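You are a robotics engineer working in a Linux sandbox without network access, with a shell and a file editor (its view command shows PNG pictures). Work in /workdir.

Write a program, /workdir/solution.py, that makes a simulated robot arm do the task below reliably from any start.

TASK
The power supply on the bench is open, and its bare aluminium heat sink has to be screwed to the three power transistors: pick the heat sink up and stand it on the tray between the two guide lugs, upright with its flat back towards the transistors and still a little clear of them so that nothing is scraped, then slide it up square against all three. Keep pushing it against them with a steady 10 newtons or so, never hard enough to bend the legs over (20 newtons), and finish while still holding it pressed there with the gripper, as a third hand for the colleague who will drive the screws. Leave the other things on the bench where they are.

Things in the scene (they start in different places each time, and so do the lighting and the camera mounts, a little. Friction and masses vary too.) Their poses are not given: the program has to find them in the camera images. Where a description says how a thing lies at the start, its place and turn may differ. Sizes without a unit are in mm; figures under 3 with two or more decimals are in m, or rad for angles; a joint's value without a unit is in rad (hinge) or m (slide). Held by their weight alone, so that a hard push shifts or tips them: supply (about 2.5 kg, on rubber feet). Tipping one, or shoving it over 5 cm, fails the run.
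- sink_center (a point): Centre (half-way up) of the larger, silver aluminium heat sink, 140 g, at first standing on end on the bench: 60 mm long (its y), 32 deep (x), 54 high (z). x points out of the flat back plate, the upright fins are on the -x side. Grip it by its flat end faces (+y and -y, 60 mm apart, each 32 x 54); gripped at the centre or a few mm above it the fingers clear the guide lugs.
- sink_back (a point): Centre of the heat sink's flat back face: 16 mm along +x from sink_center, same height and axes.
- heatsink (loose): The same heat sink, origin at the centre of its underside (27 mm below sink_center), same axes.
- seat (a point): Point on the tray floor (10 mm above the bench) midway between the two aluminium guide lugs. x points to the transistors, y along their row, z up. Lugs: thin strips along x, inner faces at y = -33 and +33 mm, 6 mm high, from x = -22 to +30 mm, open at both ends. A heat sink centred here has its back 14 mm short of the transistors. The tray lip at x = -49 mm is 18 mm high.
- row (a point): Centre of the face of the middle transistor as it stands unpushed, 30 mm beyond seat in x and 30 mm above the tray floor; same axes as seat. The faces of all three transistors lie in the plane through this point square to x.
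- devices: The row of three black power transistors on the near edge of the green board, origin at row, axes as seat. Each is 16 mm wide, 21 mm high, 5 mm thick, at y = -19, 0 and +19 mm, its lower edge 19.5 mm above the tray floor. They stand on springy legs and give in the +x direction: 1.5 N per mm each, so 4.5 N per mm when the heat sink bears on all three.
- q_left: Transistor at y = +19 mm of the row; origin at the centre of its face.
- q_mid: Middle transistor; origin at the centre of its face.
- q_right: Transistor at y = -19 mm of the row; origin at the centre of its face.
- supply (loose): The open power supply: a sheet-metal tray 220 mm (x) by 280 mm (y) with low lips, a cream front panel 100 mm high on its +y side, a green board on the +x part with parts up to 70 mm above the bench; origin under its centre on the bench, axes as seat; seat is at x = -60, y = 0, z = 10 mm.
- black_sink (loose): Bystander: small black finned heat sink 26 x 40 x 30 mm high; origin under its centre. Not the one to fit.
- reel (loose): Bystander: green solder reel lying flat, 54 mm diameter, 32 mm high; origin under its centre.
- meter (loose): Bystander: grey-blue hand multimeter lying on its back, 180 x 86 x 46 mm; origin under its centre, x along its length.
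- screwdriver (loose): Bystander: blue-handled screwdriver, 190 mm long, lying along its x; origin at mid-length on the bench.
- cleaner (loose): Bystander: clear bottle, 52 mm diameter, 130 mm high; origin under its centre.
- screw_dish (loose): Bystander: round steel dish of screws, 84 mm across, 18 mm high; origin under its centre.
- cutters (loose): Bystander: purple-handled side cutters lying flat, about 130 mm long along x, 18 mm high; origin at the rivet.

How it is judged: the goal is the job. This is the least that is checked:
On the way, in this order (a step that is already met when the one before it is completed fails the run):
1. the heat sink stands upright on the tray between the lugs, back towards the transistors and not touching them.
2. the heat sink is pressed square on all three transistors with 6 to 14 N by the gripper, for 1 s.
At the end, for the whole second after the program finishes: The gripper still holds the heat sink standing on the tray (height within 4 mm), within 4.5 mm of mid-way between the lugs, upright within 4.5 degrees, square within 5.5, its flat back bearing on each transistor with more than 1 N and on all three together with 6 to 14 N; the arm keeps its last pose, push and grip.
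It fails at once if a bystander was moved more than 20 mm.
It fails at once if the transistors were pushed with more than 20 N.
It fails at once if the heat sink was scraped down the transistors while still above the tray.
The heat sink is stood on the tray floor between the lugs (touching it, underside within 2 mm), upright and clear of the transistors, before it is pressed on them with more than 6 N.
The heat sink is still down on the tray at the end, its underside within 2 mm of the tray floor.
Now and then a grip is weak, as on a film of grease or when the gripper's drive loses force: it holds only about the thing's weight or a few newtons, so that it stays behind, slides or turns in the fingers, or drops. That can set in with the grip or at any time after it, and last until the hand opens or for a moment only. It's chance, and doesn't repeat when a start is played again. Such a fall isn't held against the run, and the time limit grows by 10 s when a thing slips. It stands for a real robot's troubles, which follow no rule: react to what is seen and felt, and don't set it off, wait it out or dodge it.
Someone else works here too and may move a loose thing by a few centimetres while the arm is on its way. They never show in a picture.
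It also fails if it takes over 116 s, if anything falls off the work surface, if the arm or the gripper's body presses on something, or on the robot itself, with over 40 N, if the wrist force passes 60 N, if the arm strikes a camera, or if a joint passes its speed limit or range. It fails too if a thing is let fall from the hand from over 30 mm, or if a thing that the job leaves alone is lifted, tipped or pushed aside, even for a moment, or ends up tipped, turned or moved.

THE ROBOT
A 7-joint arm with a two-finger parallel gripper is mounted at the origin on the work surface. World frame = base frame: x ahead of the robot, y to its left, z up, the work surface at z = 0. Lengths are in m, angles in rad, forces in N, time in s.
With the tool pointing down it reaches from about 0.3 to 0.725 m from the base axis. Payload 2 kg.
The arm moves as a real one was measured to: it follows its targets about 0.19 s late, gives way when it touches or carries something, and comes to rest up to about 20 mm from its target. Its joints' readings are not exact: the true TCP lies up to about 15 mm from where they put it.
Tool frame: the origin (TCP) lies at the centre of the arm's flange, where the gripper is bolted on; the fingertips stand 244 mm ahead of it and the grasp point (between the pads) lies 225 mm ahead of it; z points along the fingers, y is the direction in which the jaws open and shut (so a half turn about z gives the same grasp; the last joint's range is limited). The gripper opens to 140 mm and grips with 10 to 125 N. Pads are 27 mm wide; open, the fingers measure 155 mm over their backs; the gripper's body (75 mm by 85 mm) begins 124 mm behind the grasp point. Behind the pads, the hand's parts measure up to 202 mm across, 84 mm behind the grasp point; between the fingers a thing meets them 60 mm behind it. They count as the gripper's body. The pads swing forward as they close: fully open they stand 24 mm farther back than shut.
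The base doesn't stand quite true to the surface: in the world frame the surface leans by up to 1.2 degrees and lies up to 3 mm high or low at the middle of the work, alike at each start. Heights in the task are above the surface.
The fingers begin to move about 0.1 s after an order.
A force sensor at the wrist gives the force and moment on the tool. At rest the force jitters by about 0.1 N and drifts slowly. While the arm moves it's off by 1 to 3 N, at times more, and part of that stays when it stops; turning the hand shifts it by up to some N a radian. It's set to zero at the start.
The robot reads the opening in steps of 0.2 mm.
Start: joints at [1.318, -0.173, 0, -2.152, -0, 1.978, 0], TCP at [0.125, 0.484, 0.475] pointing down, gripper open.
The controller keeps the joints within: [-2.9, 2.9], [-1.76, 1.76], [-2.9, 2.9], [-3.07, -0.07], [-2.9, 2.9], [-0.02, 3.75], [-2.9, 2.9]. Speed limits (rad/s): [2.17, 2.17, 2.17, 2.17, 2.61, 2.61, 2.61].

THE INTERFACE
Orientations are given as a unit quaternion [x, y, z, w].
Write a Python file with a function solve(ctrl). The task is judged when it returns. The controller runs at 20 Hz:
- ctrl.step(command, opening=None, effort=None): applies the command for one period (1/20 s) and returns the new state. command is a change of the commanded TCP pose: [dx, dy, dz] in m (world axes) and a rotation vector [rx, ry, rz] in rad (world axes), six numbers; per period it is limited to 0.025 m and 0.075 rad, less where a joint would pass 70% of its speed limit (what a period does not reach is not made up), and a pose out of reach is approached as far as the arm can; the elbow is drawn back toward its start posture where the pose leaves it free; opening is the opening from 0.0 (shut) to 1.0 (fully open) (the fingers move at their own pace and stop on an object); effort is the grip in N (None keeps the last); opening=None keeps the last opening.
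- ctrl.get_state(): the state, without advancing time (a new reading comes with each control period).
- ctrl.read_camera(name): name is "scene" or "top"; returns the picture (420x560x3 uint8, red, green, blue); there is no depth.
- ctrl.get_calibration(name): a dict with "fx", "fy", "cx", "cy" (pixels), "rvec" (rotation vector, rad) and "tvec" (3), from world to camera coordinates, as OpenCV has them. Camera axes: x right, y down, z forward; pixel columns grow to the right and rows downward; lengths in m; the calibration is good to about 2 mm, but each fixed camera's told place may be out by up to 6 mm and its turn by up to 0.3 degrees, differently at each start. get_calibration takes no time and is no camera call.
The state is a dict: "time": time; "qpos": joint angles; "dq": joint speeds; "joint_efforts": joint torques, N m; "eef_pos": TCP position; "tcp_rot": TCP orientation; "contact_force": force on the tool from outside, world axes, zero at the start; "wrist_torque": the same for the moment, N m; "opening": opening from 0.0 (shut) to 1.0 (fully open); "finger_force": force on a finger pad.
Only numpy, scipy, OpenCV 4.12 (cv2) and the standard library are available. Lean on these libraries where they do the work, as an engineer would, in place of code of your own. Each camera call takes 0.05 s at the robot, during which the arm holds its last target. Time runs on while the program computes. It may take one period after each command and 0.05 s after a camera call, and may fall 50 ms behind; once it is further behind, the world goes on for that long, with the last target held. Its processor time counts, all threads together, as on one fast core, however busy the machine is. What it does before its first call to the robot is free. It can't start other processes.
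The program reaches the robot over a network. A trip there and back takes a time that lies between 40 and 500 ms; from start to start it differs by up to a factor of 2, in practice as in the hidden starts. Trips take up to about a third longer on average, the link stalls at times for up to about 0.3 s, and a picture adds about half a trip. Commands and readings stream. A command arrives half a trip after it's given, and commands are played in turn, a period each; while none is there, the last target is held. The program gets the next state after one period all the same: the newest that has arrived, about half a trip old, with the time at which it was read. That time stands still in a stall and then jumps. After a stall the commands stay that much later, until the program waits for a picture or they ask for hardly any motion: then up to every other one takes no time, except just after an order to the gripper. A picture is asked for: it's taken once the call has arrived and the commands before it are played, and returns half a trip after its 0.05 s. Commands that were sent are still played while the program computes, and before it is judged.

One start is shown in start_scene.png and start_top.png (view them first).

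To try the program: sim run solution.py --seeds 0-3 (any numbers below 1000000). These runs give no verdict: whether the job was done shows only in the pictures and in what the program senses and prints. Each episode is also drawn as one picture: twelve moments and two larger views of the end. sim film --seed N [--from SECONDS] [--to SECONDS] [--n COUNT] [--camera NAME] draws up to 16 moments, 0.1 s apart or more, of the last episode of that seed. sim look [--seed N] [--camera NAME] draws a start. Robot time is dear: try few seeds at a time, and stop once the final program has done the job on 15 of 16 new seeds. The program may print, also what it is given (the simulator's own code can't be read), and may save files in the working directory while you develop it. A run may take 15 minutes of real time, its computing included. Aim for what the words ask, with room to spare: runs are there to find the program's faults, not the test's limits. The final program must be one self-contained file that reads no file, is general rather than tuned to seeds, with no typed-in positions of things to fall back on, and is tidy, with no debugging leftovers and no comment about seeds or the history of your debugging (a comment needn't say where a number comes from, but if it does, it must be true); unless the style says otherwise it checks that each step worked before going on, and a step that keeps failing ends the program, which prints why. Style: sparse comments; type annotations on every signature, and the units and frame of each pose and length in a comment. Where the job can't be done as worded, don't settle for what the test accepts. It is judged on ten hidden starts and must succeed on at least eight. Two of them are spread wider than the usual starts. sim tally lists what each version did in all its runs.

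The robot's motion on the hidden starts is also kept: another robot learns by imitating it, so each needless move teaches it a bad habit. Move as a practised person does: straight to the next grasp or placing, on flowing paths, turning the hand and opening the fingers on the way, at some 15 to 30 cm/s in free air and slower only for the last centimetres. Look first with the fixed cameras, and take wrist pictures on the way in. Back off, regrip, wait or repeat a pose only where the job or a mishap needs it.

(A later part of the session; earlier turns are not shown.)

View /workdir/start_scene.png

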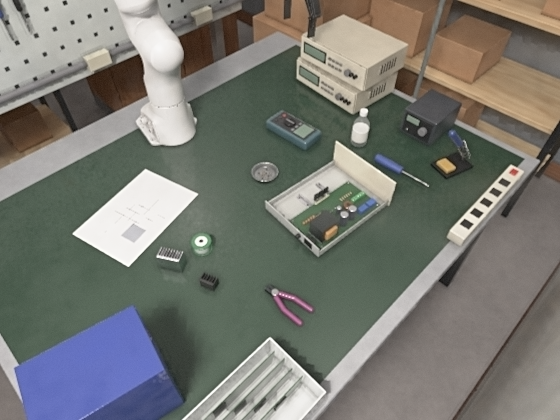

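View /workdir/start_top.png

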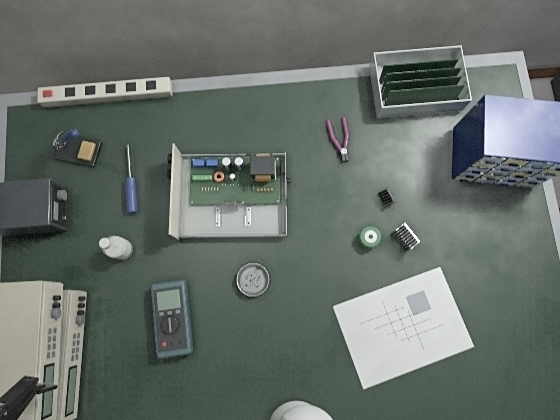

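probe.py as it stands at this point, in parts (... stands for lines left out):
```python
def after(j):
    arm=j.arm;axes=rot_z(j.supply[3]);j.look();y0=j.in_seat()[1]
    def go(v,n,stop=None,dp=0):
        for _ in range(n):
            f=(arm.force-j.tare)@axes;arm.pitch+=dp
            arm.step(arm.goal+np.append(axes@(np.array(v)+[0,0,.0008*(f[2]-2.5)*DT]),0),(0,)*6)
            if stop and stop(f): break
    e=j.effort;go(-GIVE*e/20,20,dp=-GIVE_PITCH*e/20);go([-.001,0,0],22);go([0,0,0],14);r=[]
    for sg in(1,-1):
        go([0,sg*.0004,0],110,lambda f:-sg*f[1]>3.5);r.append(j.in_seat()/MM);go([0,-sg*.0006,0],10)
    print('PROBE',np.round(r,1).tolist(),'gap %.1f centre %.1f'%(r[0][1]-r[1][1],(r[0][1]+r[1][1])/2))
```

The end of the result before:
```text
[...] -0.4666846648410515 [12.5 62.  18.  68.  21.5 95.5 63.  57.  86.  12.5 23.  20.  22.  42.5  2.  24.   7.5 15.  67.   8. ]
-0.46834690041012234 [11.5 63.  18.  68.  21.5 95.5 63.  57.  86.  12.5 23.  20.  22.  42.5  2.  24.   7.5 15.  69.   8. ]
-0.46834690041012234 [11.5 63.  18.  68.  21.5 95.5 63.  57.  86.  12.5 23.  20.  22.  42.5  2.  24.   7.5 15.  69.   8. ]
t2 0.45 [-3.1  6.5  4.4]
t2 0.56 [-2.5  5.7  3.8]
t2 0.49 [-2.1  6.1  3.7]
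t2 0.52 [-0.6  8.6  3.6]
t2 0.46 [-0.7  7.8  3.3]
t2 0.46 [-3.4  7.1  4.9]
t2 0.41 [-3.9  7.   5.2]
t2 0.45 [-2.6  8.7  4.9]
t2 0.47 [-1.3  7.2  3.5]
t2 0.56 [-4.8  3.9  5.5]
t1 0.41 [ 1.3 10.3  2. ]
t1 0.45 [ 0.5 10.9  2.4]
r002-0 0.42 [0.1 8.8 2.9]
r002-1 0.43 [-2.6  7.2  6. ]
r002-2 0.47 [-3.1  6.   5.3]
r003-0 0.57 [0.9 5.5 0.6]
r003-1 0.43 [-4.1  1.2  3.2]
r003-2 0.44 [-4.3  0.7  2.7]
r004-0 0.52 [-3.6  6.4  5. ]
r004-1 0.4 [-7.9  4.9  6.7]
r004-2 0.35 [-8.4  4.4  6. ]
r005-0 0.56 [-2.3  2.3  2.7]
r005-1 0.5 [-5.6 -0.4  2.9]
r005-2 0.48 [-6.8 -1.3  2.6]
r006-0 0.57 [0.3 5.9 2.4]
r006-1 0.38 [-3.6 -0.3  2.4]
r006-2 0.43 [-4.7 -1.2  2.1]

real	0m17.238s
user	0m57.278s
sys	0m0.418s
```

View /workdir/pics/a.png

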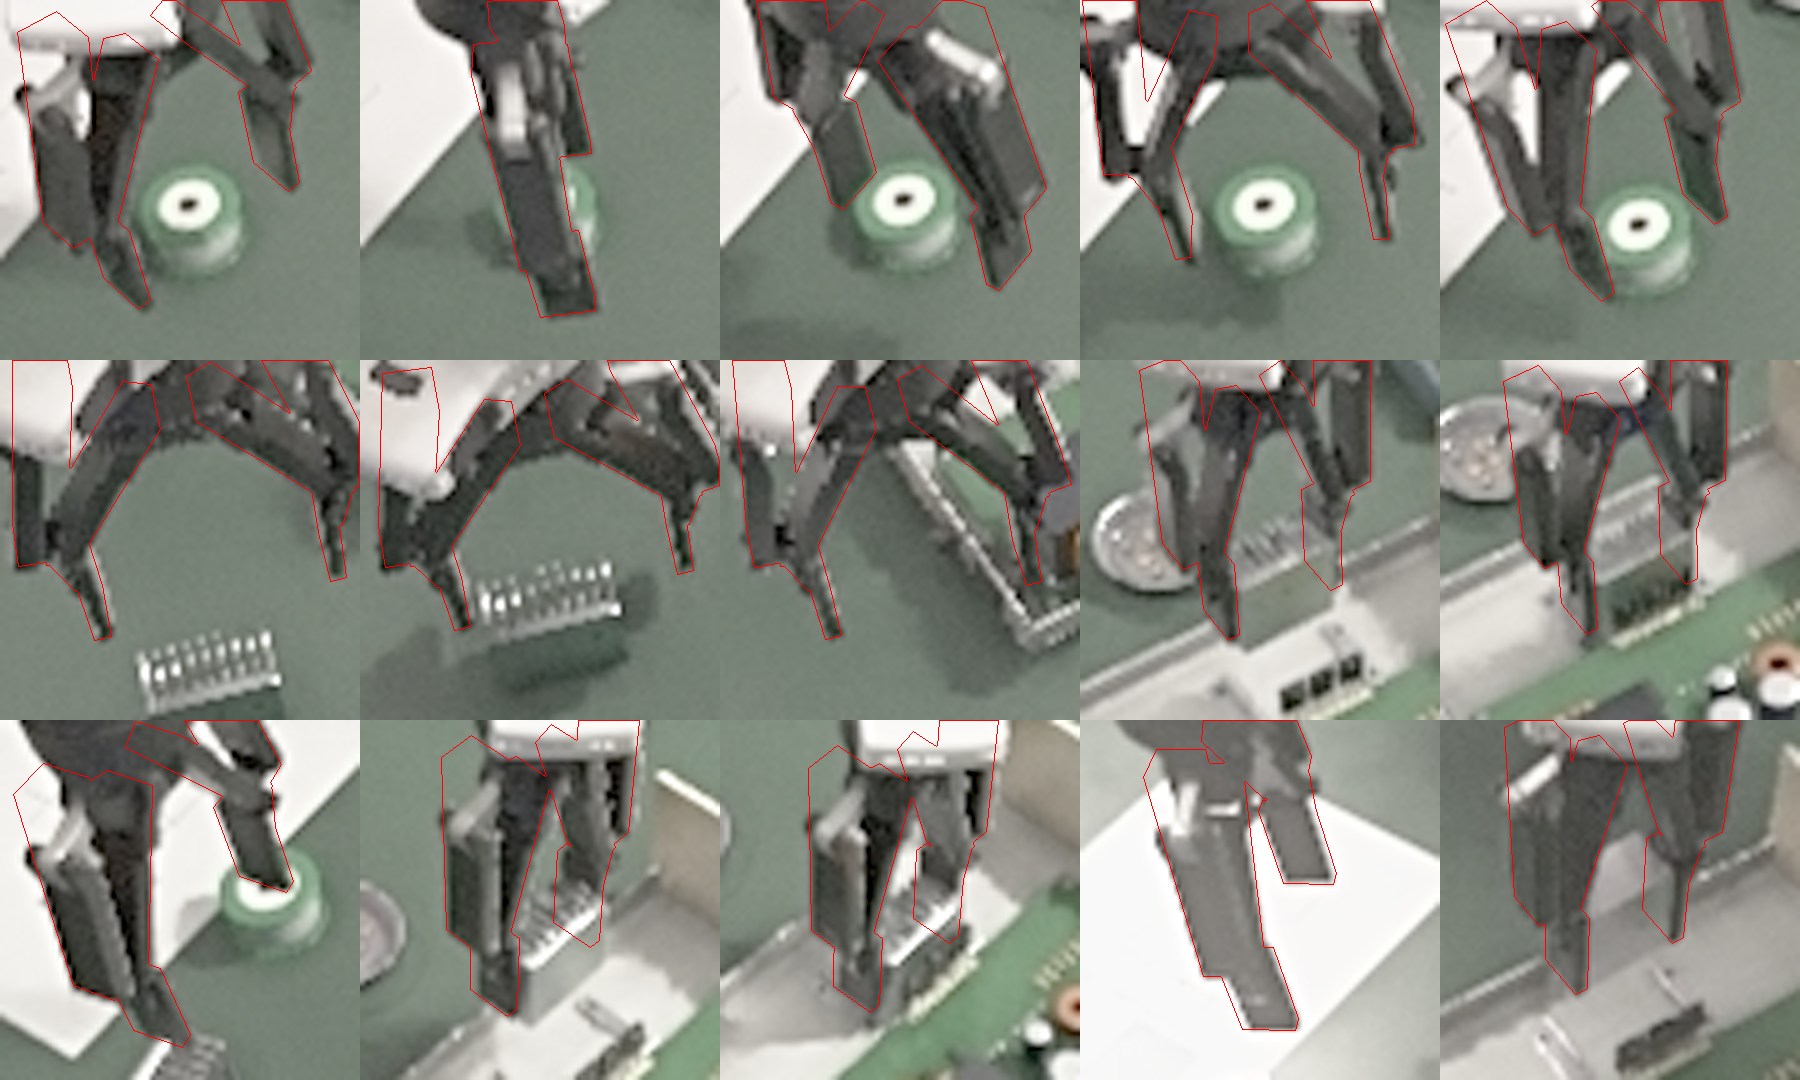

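```bash
cd /workdir; python3 - <<'E'
s=open('solution.py').read()
a=s.index("    heel = (w + 24");b=s.index("    boxes = []")
s=s[:a]+'''    elbow = (30.6 + 21.5 * np.sin(swing + 1.91), 63 + 21.5 * np.cos(swing + 1.91))
    links = (  # two ends (y, z), thickness and breadth, in mm
        ((w + 3.75, tip), (w + 3.75, tip - 57), 7.5, 27),
        ((12.7, 86), (w + 11.5, tip - 63), 12.5, 23),
        (elbow, (w + 18, tip - 68), 20, 22),
        ((w + 15, tip - 69), (w + 8, tip - 42.5), 2, 24))
'''+s[b:]
a=s.index("GRASP_POINT = ");b=s.index("# Top faces")
s=s[:a]+'''GRASP_POINT = np.array([0.0, 0.0, 0.225])  # m, tool frame
WRIST_ARM = np.array([0.0, 0.0, 0.33])  # m, tool frame: from the wrist's axes to the grasp point
GIVE, GIVE_PITCH = np.array([2.0, 0.0, 0.7]) * MM, -0.006  # arm's give per N of push, seat frame
FULL_OPENING, WIDE, NARROW = 0.140, 0.100, 0.078  # m, between the pads
GRIP_FORCE = 55.0  # N
SINK_LENGTH, SINK_HEIGHT = 0.060, 0.054  # m, sink frame y and z
SINK_WEIGHT = 1.4  # N
GRIP_X, GRIP_HEIGHT = 0.002, 0.033  # m, sink frame: pads on the back plate, tips above the lugs
SEAT = np.array([-0.060, 0.0, 0.010])  # m, supply frame
SET_DOWN_X, CONTACT_X = -0.001, 0.014  # m, seat frame: sink's centre set down, and touching
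LUG_PLAY = 0.003  # m, seat frame y: from the centred sink to either lug
LOOK_BACK, LOOK_RISE = 0.055, 0.070  # m, sink frame x and z: from the grasp to the last look
CARRY_HEIGHT, HOVER_HEIGHT = 0.100, 0.066  # m, sink's underside above the bench
PUSH, REST = 10.4, 3.2  # N at the wrist: towards the transistors, and down on the tray
TRIES, DEADLINE = 4, 90.0  # of any step; s, after which no new pick begins
FREE, TRIMMED = (0,) * 6, (1,) * 6  # feedback weights along and about the hand's axes

'''+s[b:]
s=s.replace("trim: Sequence[float] = (1, 1, 1, 1, 1, 1)","trim: Sequence[float] = TRIMMED").replace("trim: Sequence[float] = (0,) * 6","trim: Sequence[float] = FREE")
s=s.replace('''    def route(self''','''    def wait_for(self, done: Callable[[], bool], seconds: float) -> bool:
        for _ in range(round(seconds / DT)):
            if done():
                return True
            self.step(self.goal, FREE)
        return done()

    def route(self''')
a=s.index("class Job:")
s=s[:a]+'''class Job:
    def __init__(self, ctrl: Any) -> None:
        self.ctrl, self.arm = ctrl, Arm(ctrl)
        self.scene_shift = np.zeros(3)  # m, correction of the scene camera's place
        self.supply, self.sink = np.zeros(4), np.zeros(4)  # poses as seen
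        self.hand_error = np.zeros(4)  # hand pose as seen less as reported
        self.held = np.zeros(4)  # sink pose as seen less hand pose as reported
        self.rise = GRIP_HEIGHT  # m, reported grasp point above the sink's underside when gripped
        self.tare = np.zeros(3)  # N, wrist force with nothing touched
        self.weak = False  # the grip has faltered since the fingers closed

    def look(self, camera: str = "scene") -> View:
        picture = self.ctrl.read_camera(camera)
        self.arm.read(self.ctrl.get_state())
        shift = self.scene_shift if camera == "scene" else np.zeros(3)
        return View(picture, self.ctrl.get_calibration(camera), shift)

    def seat(self) -> Array:
        return shifted(self.supply, *SEAT)

    def in_seat(self) -> Array:
        """The held sink's foot (m) in the seat frame."""
        return to_frame(self.seat(), self.arm.point + self.held[:3])

    def contact(self) -> Array:
        """Force on the hand (N) along the seat's axes."""
        return (self.arm.force - self.tare) @ rot_z(self.supply[3])

    def survey(self) -> None:
        """Find the supply and the sink; split the two cameras' disagreement between them."""
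        top, self.scene_shift = self.look("top"), np.zeros(3)
        scene = self.look()
        top_share, from_top = search_supply(top, np.array([0.58, 0.0]), 0.36,
                                            np.radians(np.arange(-50, 51, 5)))
        share, from_scene = track_supply(scene, from_top)
        if min(share, top_share) < SUPPLY_FOUND:
            raise Mishap("the supply was not found")
        gap = np.append(from_scene[:3] - from_top[:3], 0.0)
        self.scene_shift, self.supply = -gap[:3] / 2, from_scene - gap / 2
        score, sink = search_sink(top, np.array([[0.2, -0.6], [0.78, 0.45]]), from_top)
        self.sink = sink + gap / 2
        print("survey", round(top_share, 2), round(share, 2), self.supply.round(4), self.sink.round(4), round(score, 2))  #DBG
        if score < SINK_FOUND:
            raise Mishap("no upright heat sink was found")

    def measure_hand(self, view: View) -> None:
        score, error = find_hand(view, self.arm.point, self.arm.turn, self.arm.width)
        print("  hand", round(score, 2), (error / MM).round(1))  #DBG
        if score > HAND_FOUND:
            self.hand_error = np.append(error, 0.0)

    def grasp_pose(self, near_yaw: float) -> Array:
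        """Hand pose, as reported, that grips the sink, with the yaw nearest `near_yaw`."""
        pose = shifted(self.sink, GRIP_X, 0.0, GRIP_HEIGHT) - self.hand_error
        pose[3] = near_yaw + wrap(pose[3] - near_yaw)
        return pose

    def pick(self) -> None:
        """Look again from close by, where the hand leaves the sink in view, then grip it."""
        arm = self.arm
        grasp = self.grasp_pose(np.arctan2(self.sink[1], self.sink[0]))
        back = LOOK_BACK * np.sign(rot_z(grasp[3])[:2, 0] @ AWAY_FROM_CAMERA)
        arm.set_jaws(WIDE)
        arm.pitch = 0.0
        arm.move(arc(arm.goal, shifted(grasp, back, 0.0, LOOK_RISE), 0.28), 0.9)
        arm.hold(0.35)
        view = self.look()
        self.measure_hand(view)
        still, moved = match_sink(view, self.sink, 0.005), find_sink(view, self.sink, 0.055, 0.3)
        print("look", arm.time, round(still[0], 2), round(moved[0], 2), ((moved[1] - self.sink) / MM).round(1), arm.lag)  #DBG
        score, self.sink = moved if moved[0] > still[0] + 0.03 else still
        if score < SINK_GLIMPSED:
            raise Mishap("the heat sink is no longer where it was seen")
        grasp, self.tare = self.grasp_pose(arm.goal[3]), arm.force

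        def guard() -> None:
            arm.set_jaws(np.interp(arm.goal[2] - grasp[2], [0.008, 0.026], [NARROW, WIDE]))
            if self.contact()[2] > 7:
                raise Mishap("a finger met something on the way to the heat sink")

        arm.move([(shifted(grasp, 0.4 * back, 0.0, 0.052), 0.11),
                  (shifted(grasp, 0.0, 0.0, 0.014), 0.075), (grasp, 0.04)], 0.5, guard)
        self.grip()
        print("grip", arm.time, (to_frame(grasp, arm.point) / MM).round(1), arm.width, arm.squeeze, np.degrees(arm.turn.as_euler("ZYX")).round(1))  #DBG
        self.rise = arm.point[2] - self.sink[2]
        self.held = self.sink - arm.pose()

    def grip(self) -> None:
        """Close without knocking the sink, and check the width and the force."""
        arm = self.arm
        for _ in range(TRIES):
            for width in np.linspace(NARROW, SINK_LENGTH - 0.003, 10):
                arm.set_jaws(width)
                arm.step(arm.goal)
            arm.set_jaws(0.0)
            arm.wait_for(lambda: arm.squeeze > 0.8 * GRIP_FORCE, arm.lag * DT + 0.6)
            arm.hold(0.1)
            if abs(arm.width - SINK_LENGTH) > 0.0035:
                raise Mishap(f"the fingers closed to {arm.width / MM:.0f} mm, not on the end faces")
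            if arm.squeeze > 0.7 * GRIP_FORCE:
                arm.pitch, self.weak = arm.turn.as_euler("ZYX")[1], False
                return
            print("The grip is weak; gripping again.")
            self.let_go()
        raise GiveUp("the gripper keeps closing without force")

    def let_go(self) -> None:
        self.arm.set_jaws(NARROW)
        self.arm.wait_for(lambda: self.arm.width > NARROW - 0.004, 2.0)

    def check_grip(self) -> None:
        if self.arm.width < SINK_LENGTH - 0.008:
            raise Mishap("the heat sink slipped out of the fingers")
        self.weak |= self.arm.squeeze < 0.6 * GRIP_FORCE

    def carry(self) -> None:
        """Lift the sink over the supply's parts to just above the seat."""
        arm = self.arm
        start = arm.goal
        hover = shifted(self.seat(), SET_DOWN_X + GRIP_X) - self.hand_error
        above = np.array([*start[:2], self.rise + 0.06, start[3]])
        hover[2] = self.rise + HOVER_HEIGHT
        hover[3] = wrap(hover[3])
        way = [above + u * (hover - above) for u in (0.2, 0.85)]
        way[0][2] = way[1][2] = self.rise + CARRY_HEIGHT

        def guard() -> None:
            self.check_grip()
            if self.weak and np.linalg.norm((arm.goal - start)[:2]) < 0.4 * np.linalg.norm(
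                    (hover - start)[:2]):
                self.put_back(start)
                raise Mishap("the grip went weak, so the heat sink was put back")

        arm.move([(above, 0.15), (way[0], 0.25), (way[1], 0.25), (hover, 0.15)], 0.7, guard)
        arm.hold(0.45)
        self.check_grip()

    def put_back(self, grasp: Array) -> None:
        """Stand the sink where the hand pose `grasp` picked it up."""
        arm = self.arm
        over = np.array([*grasp[:2], min(arm.goal[2], grasp[2] + 0.06), grasp[3]])
        for pose in arm.route([(over, 0.15), (grasp + 0.02 * UP, 0.07), (grasp, 0.03)], 0.5):
            arm.step(pose)
            self.check_grip()
            if self.contact()[2] > 5:
                break
        arm.hold(0.3)
        self.let_go()

    def sight_seat(self) -> None:
        """Measure the seat and the held sink in one picture, so that camera errors cancel."""
        arm = self.arm
        view = self.look()
        share, supply = track_supply(view, self.supply)
        print("hover", arm.time, round(share, 2), ((supply - self.supply) / MM).round(1))  #DBG
        if share > SUPPLY_FOUND:
            self.supply = supply
        self.measure_hand(view)
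        by_hand = shifted(arm.pose() + self.hand_error * [1, 1, 0, 0], -GRIP_X, 0.0, -self.rise)
        score, seen = match_sink(view, by_hand, 0.009)
        x, y, _ = to_frame(by_hand, seen[:3])
        print("  sink", round(score, 2), round(x / MM, 1), round(y / MM, 1))  #DBG
        self.dbg = np.array([x, y])  #DBG
        if score < SINK_GLIMPSED or abs(y) > 0.005:
            x = y = 0.0
        self.used = np.array([x, y / 2])  #DBG
        self.held = shifted(by_hand, x, y / 2) - arm.pose()

    def set_down(self) -> None:
        """Lower the sink between the lugs until the tray carries it."""
        arm = self.arm
        target = shifted(self.seat(), SET_DOWN_X) - self.held
        target[3] = wrap(target[3])
        heights = ((HOVER_HEIGHT - SEAT[2] - 0.008, 0.07), (0.022, 0.05), (0.008, 0.022),
                   (-0.003, 0.013), (-0.018, 0.007))  # m above the tray, m/s
        sideways, self.tare, pressed = rot_z(target[3])[:, 1], arm.force, 0
        rows = []  #DBG
        for pose in arm.route([(target + z * UP, speed) for z, speed in heights], 0.4):
            before = arm.turn
            arm.step(pose, (1, 1, 0, 0, 0, 0))
            # A sticking wrist lets the hand roll slowly; cancel the sideways swing as it builds.
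            swing = (arm.turn.apply(WRIST_ARM) - before.apply(WRIST_ARM)) @ sideways
            arm.trim = arm.trim - np.append(swing * sideways, np.zeros(3))
            self.check_grip()
            rows.append((self.in_seat() / MM).round(1))  #DBG
            load, high = self.contact()[2], self.in_seat()[2] > 0.012
            if high and load < 1.5:
                self.tare = self.tare + 0.15 * (arm.force - self.tare)
            pressed = pressed + 1 if load > (2.5 if high else 1.8) else 0
            if pressed >= (3 if high else 2):
                break
        print("landed", arm.time, (self.in_seat() / MM).round(1), [r.tolist() for r in rows[::-6][3::-1]], np.degrees(arm.turn.as_euler("ZYX")).round(1), self.weak)  #DBG
        if self.in_seat()[2] > ON_FLOOR:
            self.bear_down(REST, 0.6)
        if self.in_seat()[2] > ON_FLOOR:
            print("The heat sink came down too high; feeling for the lugs.")
            self.centre_by_touch()
        if self.weak or abs(self.in_seat()[2]) > ON_FLOOR:
            self.regrip(self.in_seat()[0])

    def glide(self, step: Array, down: float) -> None:
        """One period moving by `step` (m, seat axes) while bearing down with `down` N."""
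        arm = self.arm
        sag = 0.0011 * (self.contact()[2] - down) * DT
        if arm.goal[2] - self.rise < SEAT[2] - 0.014:
            sag = max(sag, 0.0)
        arm.step(shifted(arm.goal, step[0], step[1], step[2] + sag), (0, 0, 0, 0, 0, 0.3))
        self.check_grip()

    def bear_down(self, down: float, seconds: float) -> None:
        for _ in range(round(seconds / DT)):
            self.glide(np.zeros(3), down)

    def centre_by_touch(self) -> None:
        """Slide sideways until the sink has dropped in and meets a lug, then centre it."""
        arm = self.arm
        side, origin = -np.sign(self.in_seat()[1]) or 1.0, self.in_seat()[1]
        for reach in (0.009, 0.013, 0.020):
            for _ in range(round(9 / DT)):
                self.glide(np.array([0.0, side * 0.007 * DT, 0.0]), 5.5)
                blocked = -side * self.contact()[1] > 5.5
                if blocked or side * (self.in_seat()[1] - origin) > reach:
                    break
            print("  touch", side, blocked, (self.in_seat() / MM).round(1), self.contact().round(1))  #DBG
            if blocked:
                break
            side = -side
        else:
            raise GiveUp("the lugs could not be felt")
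        self.held[:3] += rot_z(self.supply[3])[:, 1] * (side * LUG_PLAY - self.in_seat()[1])
        for _ in range(round(5 / DT)):
            loaded = -side * self.contact()[1] > 2.0
            self.glide(np.array([0.0, -side * (0.009 if loaded else 0.003) * DT, 0.0]), REST)
            if side * self.in_seat()[1] < LUG_PLAY - 0.0007:
                break
        print("  centred", arm.time, (self.in_seat() / MM).round(1), self.contact().round(1))  #DBG

    def regrip(self, x: float) -> None:
        """Let the sink settle on the tray at `x` (m, seat frame) and take a fresh grip."""
        print("The heat sink is not firmly held; gripping it again on the tray.")
        arm = self.arm
        self.sink = shifted(self.seat(), x, np.clip(self.in_seat()[1], -LUG_PLAY, LUG_PLAY))
        grasp = shifted(self.sink, GRIP_X) - self.hand_error
        grasp[2:] = SEAT[2] + self.rise, arm.goal[3]
        arm.set_jaws(NARROW)
        arm.hold(0.2)
        pitch = arm.pitch
        path = arm.route([(grasp, 0.04)], 0.5)
        for pose, arm.pitch in zip(path, np.linspace(pitch, 0.0, len(path))):
            arm.step(pose)
        arm.hold(arm.lag * DT + 0.3, TRIMMED)
        self.tare = arm.force - [0.0, 0.0, SINK_WEIGHT]
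        self.grip()
        self.held = self.sink - arm.pose()
        print("  regrip", arm.time, (to_frame(grasp, arm.point) / MM).round(1))  #DBG

    def press(self) -> bool:
        """Slide up to the transistors and build up the push; False if the grip gave way."""
        arm = self.arm
        travel, pitch = CONTACT_X - self.in_seat()[0], arm.pitch
        efforts, met_at, steady = [0.0] * 30, CONTACT_X + 0.005, 0.0  # N, m (seat frame), s
        for _ in range(round(15 / DT)):
            force, x = self.contact(), self.in_seat()[0]
            push, step = -force[0], np.array([0.0, 0.0006 * force[1] * DT, 0.0])
            if push > 3.5:
                met_at = min(met_at, x)
            if self.weak or x > met_at + 0.0055:
                print("  slip", arm.time, self.weak, round(x / MM, 1), round(met_at / MM, 1), force.round(1))  #DBG
                return False
            if travel > 0 and push < 4:
                step[0] = 0.022 * DT
                travel -= step[0]
            else:
                under_way = efforts[-1] - efforts[-round(arm.lag) - 1]
                more = np.clip(0.2 * (min(PUSH - push, 7.5) - 1.1 * under_way), -0.4, 0.4)
                efforts.append(efforts[-1] + more)
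                step += GIVE * more
                arm.pitch = pitch + GIVE_PITCH * efforts[-1]
            self.glide(step, REST)
            steady = steady + DT if abs(push - PUSH) < 1.3 else 0.0
            if steady > 1.1:
                print("pressed", arm.time, force.round(1), round(efforts[-1], 1), round(met_at / MM, 1), (self.in_seat() / MM).round(1), np.degrees(arm.turn.as_euler("ZYX")).round(1), arm.width, arm.squeeze)  #DBG
                self.effort = efforts[-1]  #DBG
                return True
        raise GiveUp("the push on the transistors would not settle")

    def fit_sink(self) -> None:
        self.pick()
        self.carry()
        self.sight_seat()
        self.set_down()
        for _ in range(TRIES):
            if self.press():
                return
            self.regrip(min(self.in_seat()[0], CONTACT_X))
        raise GiveUp("the heat sink keeps sliding in the fingers")

    def stand_clear(self) -> None:
        """Rise and swing aside so that the top camera sees the bench."""
        arm = self.arm
        arm.set_jaws(NARROW)
        arm.hold(0.2)
        up = np.array([*arm.goal[:2], max(arm.goal[2], 0.2), arm.goal[3]])
        arm.move([(up, 0.2)] + arc(up, np.array([0.3, 0.38, 0.25, 0.5]), 0.28), 0.7)

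    def run(self) -> None:
        for attempt in range(TRIES):
            try:
                if attempt:
                    self.stand_clear()
                self.survey()
                self.fit_sink()
                return
            except Mishap as mishap:
                print(f"Mishap: {mishap}.")
            if self.arm.time > DEADLINE:
                break
        raise GiveUp("too many mishaps")


def solve(ctrl: Any) -> None:
    cv2.setNumThreads(1)
    try:
        Job(ctrl).run()
        print("The heat sink is held against the transistors.")
    except GiveUp as reason:
        print(f"Stopped: {reason}.")
'''
s=s.replace('''def supply_segments(''','''def track_supply(view: View, guess: Array) -> tuple[float, Array]:
    """The supply at or near `guess`; returns as fit_supply."""
    fit = fit_supply(view, guess)
    if fit[0] > 0.75:
        return fit
    wider = search_supply(view, guess, 0.07, guess[3] + np.radians(np.arange(-16, 17, 4)))
    return max(fit, wider, key=lambda candidate: candidate[0])


def supply_segments(''')
s=s.replace("SUPPLY_FOUND = 0.55  # least share of the supply's lines that must fit\n","""SUPPLY_FOUND, SINK_FOUND, SINK_GLIMPSED, HAND_FOUND = 0.55, 0.55, 0.25, 0.25  # least scores
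AWAY_FROM_CAMERA = np.array([-0.6, 0.8])
ON_FLOOR = 0.003  # m, seat frame z: half a lug's height
""")
open('solution.py','w').write(s)
p=open('probe.py').read()
p=p.replace("    print('PROBE'","    c=(r[0][1]+r[1][1])/2;print('  y err: hand %.1f sink %.1f'%(c-j.used[1]*1e3,c+(j.dbg[1]-j.used[1])*1e3))\n    print('PROBE'").replace("[-.001,0,0],22","[-.001,0,0],16").replace("f[2]-2.5","f[2]-4").replace("    arm=j.arm;","    if not hasattr(j,'effort'): return\n    arm=j.arm;")
open('probe.py','w').write(p)
E
./mk.sh 3-8 probe.py; python3 pl.py 4; python3 im.py 3 4 5 6 7 8
```

View /workdir/pics/a.png

View /workdir/pics/p.png

```text
seed 3: ran (35.2 s, 1.77 s of it while the program computed)
  peaks (forces smoothed over 0.04 s; joint_speed as a share of its limit): {'wrist_N': 8.96, 'joint_speed': 0.35}; upsets: ['heatsink was moved 25 mm at 5.4 s']
    survey 0.9 1.0 [0.6361 0.0061 0.     0.0406] [ 0.4557 -0.4167  0.     -2.7275] 0.84
      hand 0.54 [ 2.4  6.1 -1.1]
    look 7.375 0.38 0.7 [-11.2  25.6   0.    0. ] 14.390869408299958
    grip 10.275 [-0.   1.8 -1.7] 0.059052 55.05906343460083 [-156.3   -0.  -179.8]
    hover 14.8083 0.9 [-0.2  0.1  0.   1.2]
      hand 0.43 [-4.   0.6  2.8]
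      sink 0.42 -0.5 6.3
    landed 17.9167 [ 0.1 -1.4 -0.8] [[-1.2, -2.3, 10.2], [-0.6, -1.7, 5.1], [-0.3, -1.6, 2.0], [0.1, -1.4, -0.8]] [  1.6   0.5 179.2] False
      slip 19.3917 False 6.2 0.5 [-0.9 -0.6  1.2]
    The heat sink is not firmly held; gripping it again on the tray.
    Mishap: the fingers closed to 66 mm, not on the end faces.
    survey 0.9 1.0 [0.636  0.0061 0.     0.0417] [ 0.6962 -0.1415  0.      1.6208] 0.48
    Mishap: no upright heat sink was found.
    survey 0.87 1.0 [0.636  0.0061 0.     0.0414] [ 0.6347  0.1668  0.     -1.5358] 0.48
    Mishap: no upright heat sink was found.
    survey 0.87 1.0 [0.636  0.006  0.     0.0414] [ 0.5546  0.1635  0.     -1.5358] 0.47
    Mishap: no upright heat sink was found.
    Stopped: too many mishaps.
seed 4: ran (41.44 s, 1.5 s of it while the program computed)
  peaks (forces smoothed over 0.04 s; joint_speed as a share of its limit): {'wrist_N': 11.3, 'joint_speed': 0.3}
    survey 0.87 0.97 [ 0.7071 -0.0182  0.     -0.2097] [ 0.3754 -0.3308  0.     -2.3785] 0.82
      hand 0.49 [-2.5  4.6  3.2]
    look 7.2583 0.27 0.3 [-3.3 -3.4  0.  15. ] 17.830638917304068
    grip 10.2667 [-1.4  1.5 -0.9] 0.059052 55.29001235961914 [-135.9    0.3 -179.9]
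    hover 14.55 0.9 [ 0.  -0.1  0.   0.8]
      hand 0.35 [-8.1  2.8  5.6]
      sink 0.29 -8.3 4.8
    landed 16.9667 [-3.   0.4  3.7] [[-6.5, -3.7, 24.8], [-6.8, -1.7, 14.7], [-5.4, -0.2, 8.7], [-3.0, 0.4, 3.7]] [-11.7   0.6 179.5] False
    The heat sink came down too high; feeling for the lugs.
      touch -1.0 True [-0.9 -6.1  4.7] [-0.7  5.6  0.9]
      centred 24.675 [-1.  -2.3  4.4] [-1.  -0.2  3.6]
    The heat sink is not firmly held; gripping it again on the tray.
    Mishap: the fingers closed to 66 mm, not on the end faces.
    survey 0.87 0.94 [ 0.7071 -0.0182  0.     -0.2095] [ 0.6525  0.3905  0.     -1.8253] 0.47
    Mishap: no upright heat sink was found.
    survey 0.87 0.94 [ 0.7071 -0.0182  0.     -0.2092] [ 0.6499  0.3911  0.     -1.8253] 0.48
    Mishap: no upright heat sink was found.
    survey 0.87 0.97 [ 0.7071 -0.0182  0.     -0.2094] [ 0.649   0.3913  0.     -1.8253] 0.47
    Mishap: no upright heat sink was found.
    Stopped: too many mishaps.
seed 5: ran (31.07 s, 0.22 s of it while the program computed)
  peaks (forces smoothed over 0.04 s; joint_speed as a share of its limit): {'wrist_N': 10.42, 'joint_speed': 0.2}
    survey 0.81 0.94 [ 0.6446  0.0618  0.     -0.1098] [ 0.5164 -0.1878  0.     -0.5036] 0.8
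      hand 0.56 [-2.2  3.9  3.3]
    look 6.05 0.58 0.65 [  0.2  -1.1   0.  -15. ] 12.348230134266787
    grip 8.85 [1.1 1.3 3.6] 0.058824 55.33379137516022 [ -29.9   -0.  -179.7]
    hover 12.2917 0.9 [-0.   0.   0.   0.1]
      hand 0.51 [-5.  -0.1  2.7]
      sink 0.44 2.0 4.7
    landed 15.05 [ 0.6 -0.3 -0.1] [[-0.9, -0.6, 10.9], [-0.6, -0.4, 5.6], [-0.2, -0.4, 1.9], [0.6, -0.3, -0.1]] [  -4.8    0.8 -179.8] False
    pressed 19.8083 [-9.7 -0.4  3.4] 14.7 16.0 [17.8 -0.4  0.2] [ -6.4  -0.6 179.8] 0.058824 55.66608488559723
    The heat sink is held against the transistors.
      y err: hand -3.2 sink 1.5
    PROBE [[14.3, 2.3, -0.2], [13.1, -4.0, -0.2]] gap 6.3 centre -0.8
seed 6: ran (35.59 s, 0.16 s of it while the program computed)
  peaks (forces smoothed over 0.04 s; joint_speed as a share of its limit): {'wrist_N': 10.66, 'joint_speed': 0.2}
    survey 0.87 1.0 [ 0.5033  0.117   0.     -0.0602] [ 0.5182 -0.2292  0.     -0.5736] 0.86
      hand 0.6 [-1.1  4.9  2.7]
    look 6.7417 0.55 0.57 [-1.6  0.3  0.  15. ] 15.669811727041493
    grip 9.7333 [0.9 1.7 3.2] 0.058824 55.140931606292725 [ -33.3   -0.1 -179.5]
    hover 13.9 0.87 [ 0.   0.1  0.  -0.3]
      hand 0.39 [-5.4 -1.2  3. ]
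      sink 0.35 -0.1 6.0
    landed 17.6417 [ 0.1  0.  -2.2] [[-1.2, -0.7, 4.1], [-0.8, -0.1, -0.1], [-0.8, 0.0, -2.2], [0.1, 0.0, -2.2]] [  -2.7    0.5 -179.8] False
    pressed 23.6417 [-9.9  0.5  3. ] 15.0 13.4 [15.4  0.3 -1.3] [ -3.4  -0.9 179.5] 0.058824 55.56349039077759
    The heat sink is held against the transistors.
      y err: hand -2.2 sink 3.8
    PROBE [[11.8, 0.9, -1.7], [10.6, -5.3, -1.7]] gap 6.2 centre -2.2
seed 7: ran (42.4 s, 0.24 s of it while the program computed)
  peaks (forces smoothed over 0.04 s; joint_speed as a share of its limit): {'wrist_N': 11.37, 'joint_speed': 0.3}
    survey 0.94 0.94 [ 0.5227  0.1115  0.     -0.1458] [ 0.3763 -0.4009  0.      0.3991] 0.86
      hand 0.53 [-1.6  7.6  2.6]
    look 8.175 0.68 0.7 [ -4.1   1.3   0.  -30. ] 17.84242612082752
    grip 11.2417 [ 1.2 -2.5  1.4] 0.059052 55.095704197883606 [ 22.6  -0.5 179.9]
    hover 16.2167 0.9 [ 0.1  0.   0.  -1.4]
      hand 0.29 [-6.7 -0.8  4.2]
      sink 0.49 -1.6 8.0
    landed 19.5833 [-1.4 -0.8 -1.7] [[-1.8, -1.8, 7.7], [-1.6, -1.2, 4.7], [-1.6, -0.8, 0.3], [-1.4, -0.8, -1.7]] [ -8.5   0.4 179.8] False
      slip 21.1667 False 4.9 -1.2 [-6.8 -1.1  8. ]
    The heat sink is not firmly held; gripping it again on the tray.
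      regrip 24.8417 [ 3.4 -0.9 -1.4]
    pressed 30.0917 [-10.1  -1.6   5.4] 15.0 6.6 [ 8.1 -3.3  0.1] [ -8.6   0.1 179.7] 0.059052 56.0011692000262
    The heat sink is held against the transistors.
      y err: hand -3.9 sink 4.2
    PROBE [[1.7, -0.8, -0.2], [-0.4, -6.9, -0.0]] gap 6.1 centre -3.9
seed 8: ran (34.54 s, 0.2 s of it while the program computed)
  peaks (forces smoothed over 0.04 s; joint_speed as a share of its limit): {'wrist_N': 10.6, 'joint_speed': 0.49}; upsets: ['heatsink was moved 16 mm at 5.5 s']
    survey 0.9 0.9 [0.5667 0.1312 0.     0.1423] [ 0.5386 -0.286   0.      1.3463] 0.66
      hand 0.42 [3.7 7.7 0.5]
    look 6.675 0.22 0.65 [ 7.1 17.9  0.  15. ] 16.288345791768904
    grip 9.4333 [ 1.2 -2.4  4.3] 0.058824 56.076200008392334 [ 78.4  -0.1 179.8]
    hover 13.4917 0.81 [0.1 0.2 0.  1.5]
      hand 0.36 [ 0.4 -0.4 -0.6]
      sink 0.12 2.4 -5.2
    landed 16.9917 [-0.  -0.5 -1.8] [[-1.4, -0.2, 3.8], [-0.9, -1.0, -0.2], [-0.5, -0.9, -1.7], [-0.0, -0.5, -1.8]] [  9.4   0.3 179.7] False
    pressed 22.275 [-10.1  -0.    4.3] 16.4 19.0 [22.8 -0.4 -1.4] [  8.2  -2.  179.4] 0.058824 56.34563684463501
    The heat sink is held against the transistors.
      y err: hand 1.5 sink -3.7
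    PROBE [[15.0, 4.7, -1.8], [14.3, -1.7, -1.6]] gap 6.4 centre 1.5
seed 3 drawn, picture: /workdir/pics/film_38_3.png
seed 4 drawn, picture: /workdir/pics/film_38_4.png
seed 5 drawn, picture: /workdir/pics/film_38_5.png
seed 6 drawn, picture: /workdir/pics/film_38_6.png
seed 7 drawn, picture: /workdir/pics/film_38_7.png
seed 8 drawn, picture: /workdir/pics/film_38_8.png
6 run
```

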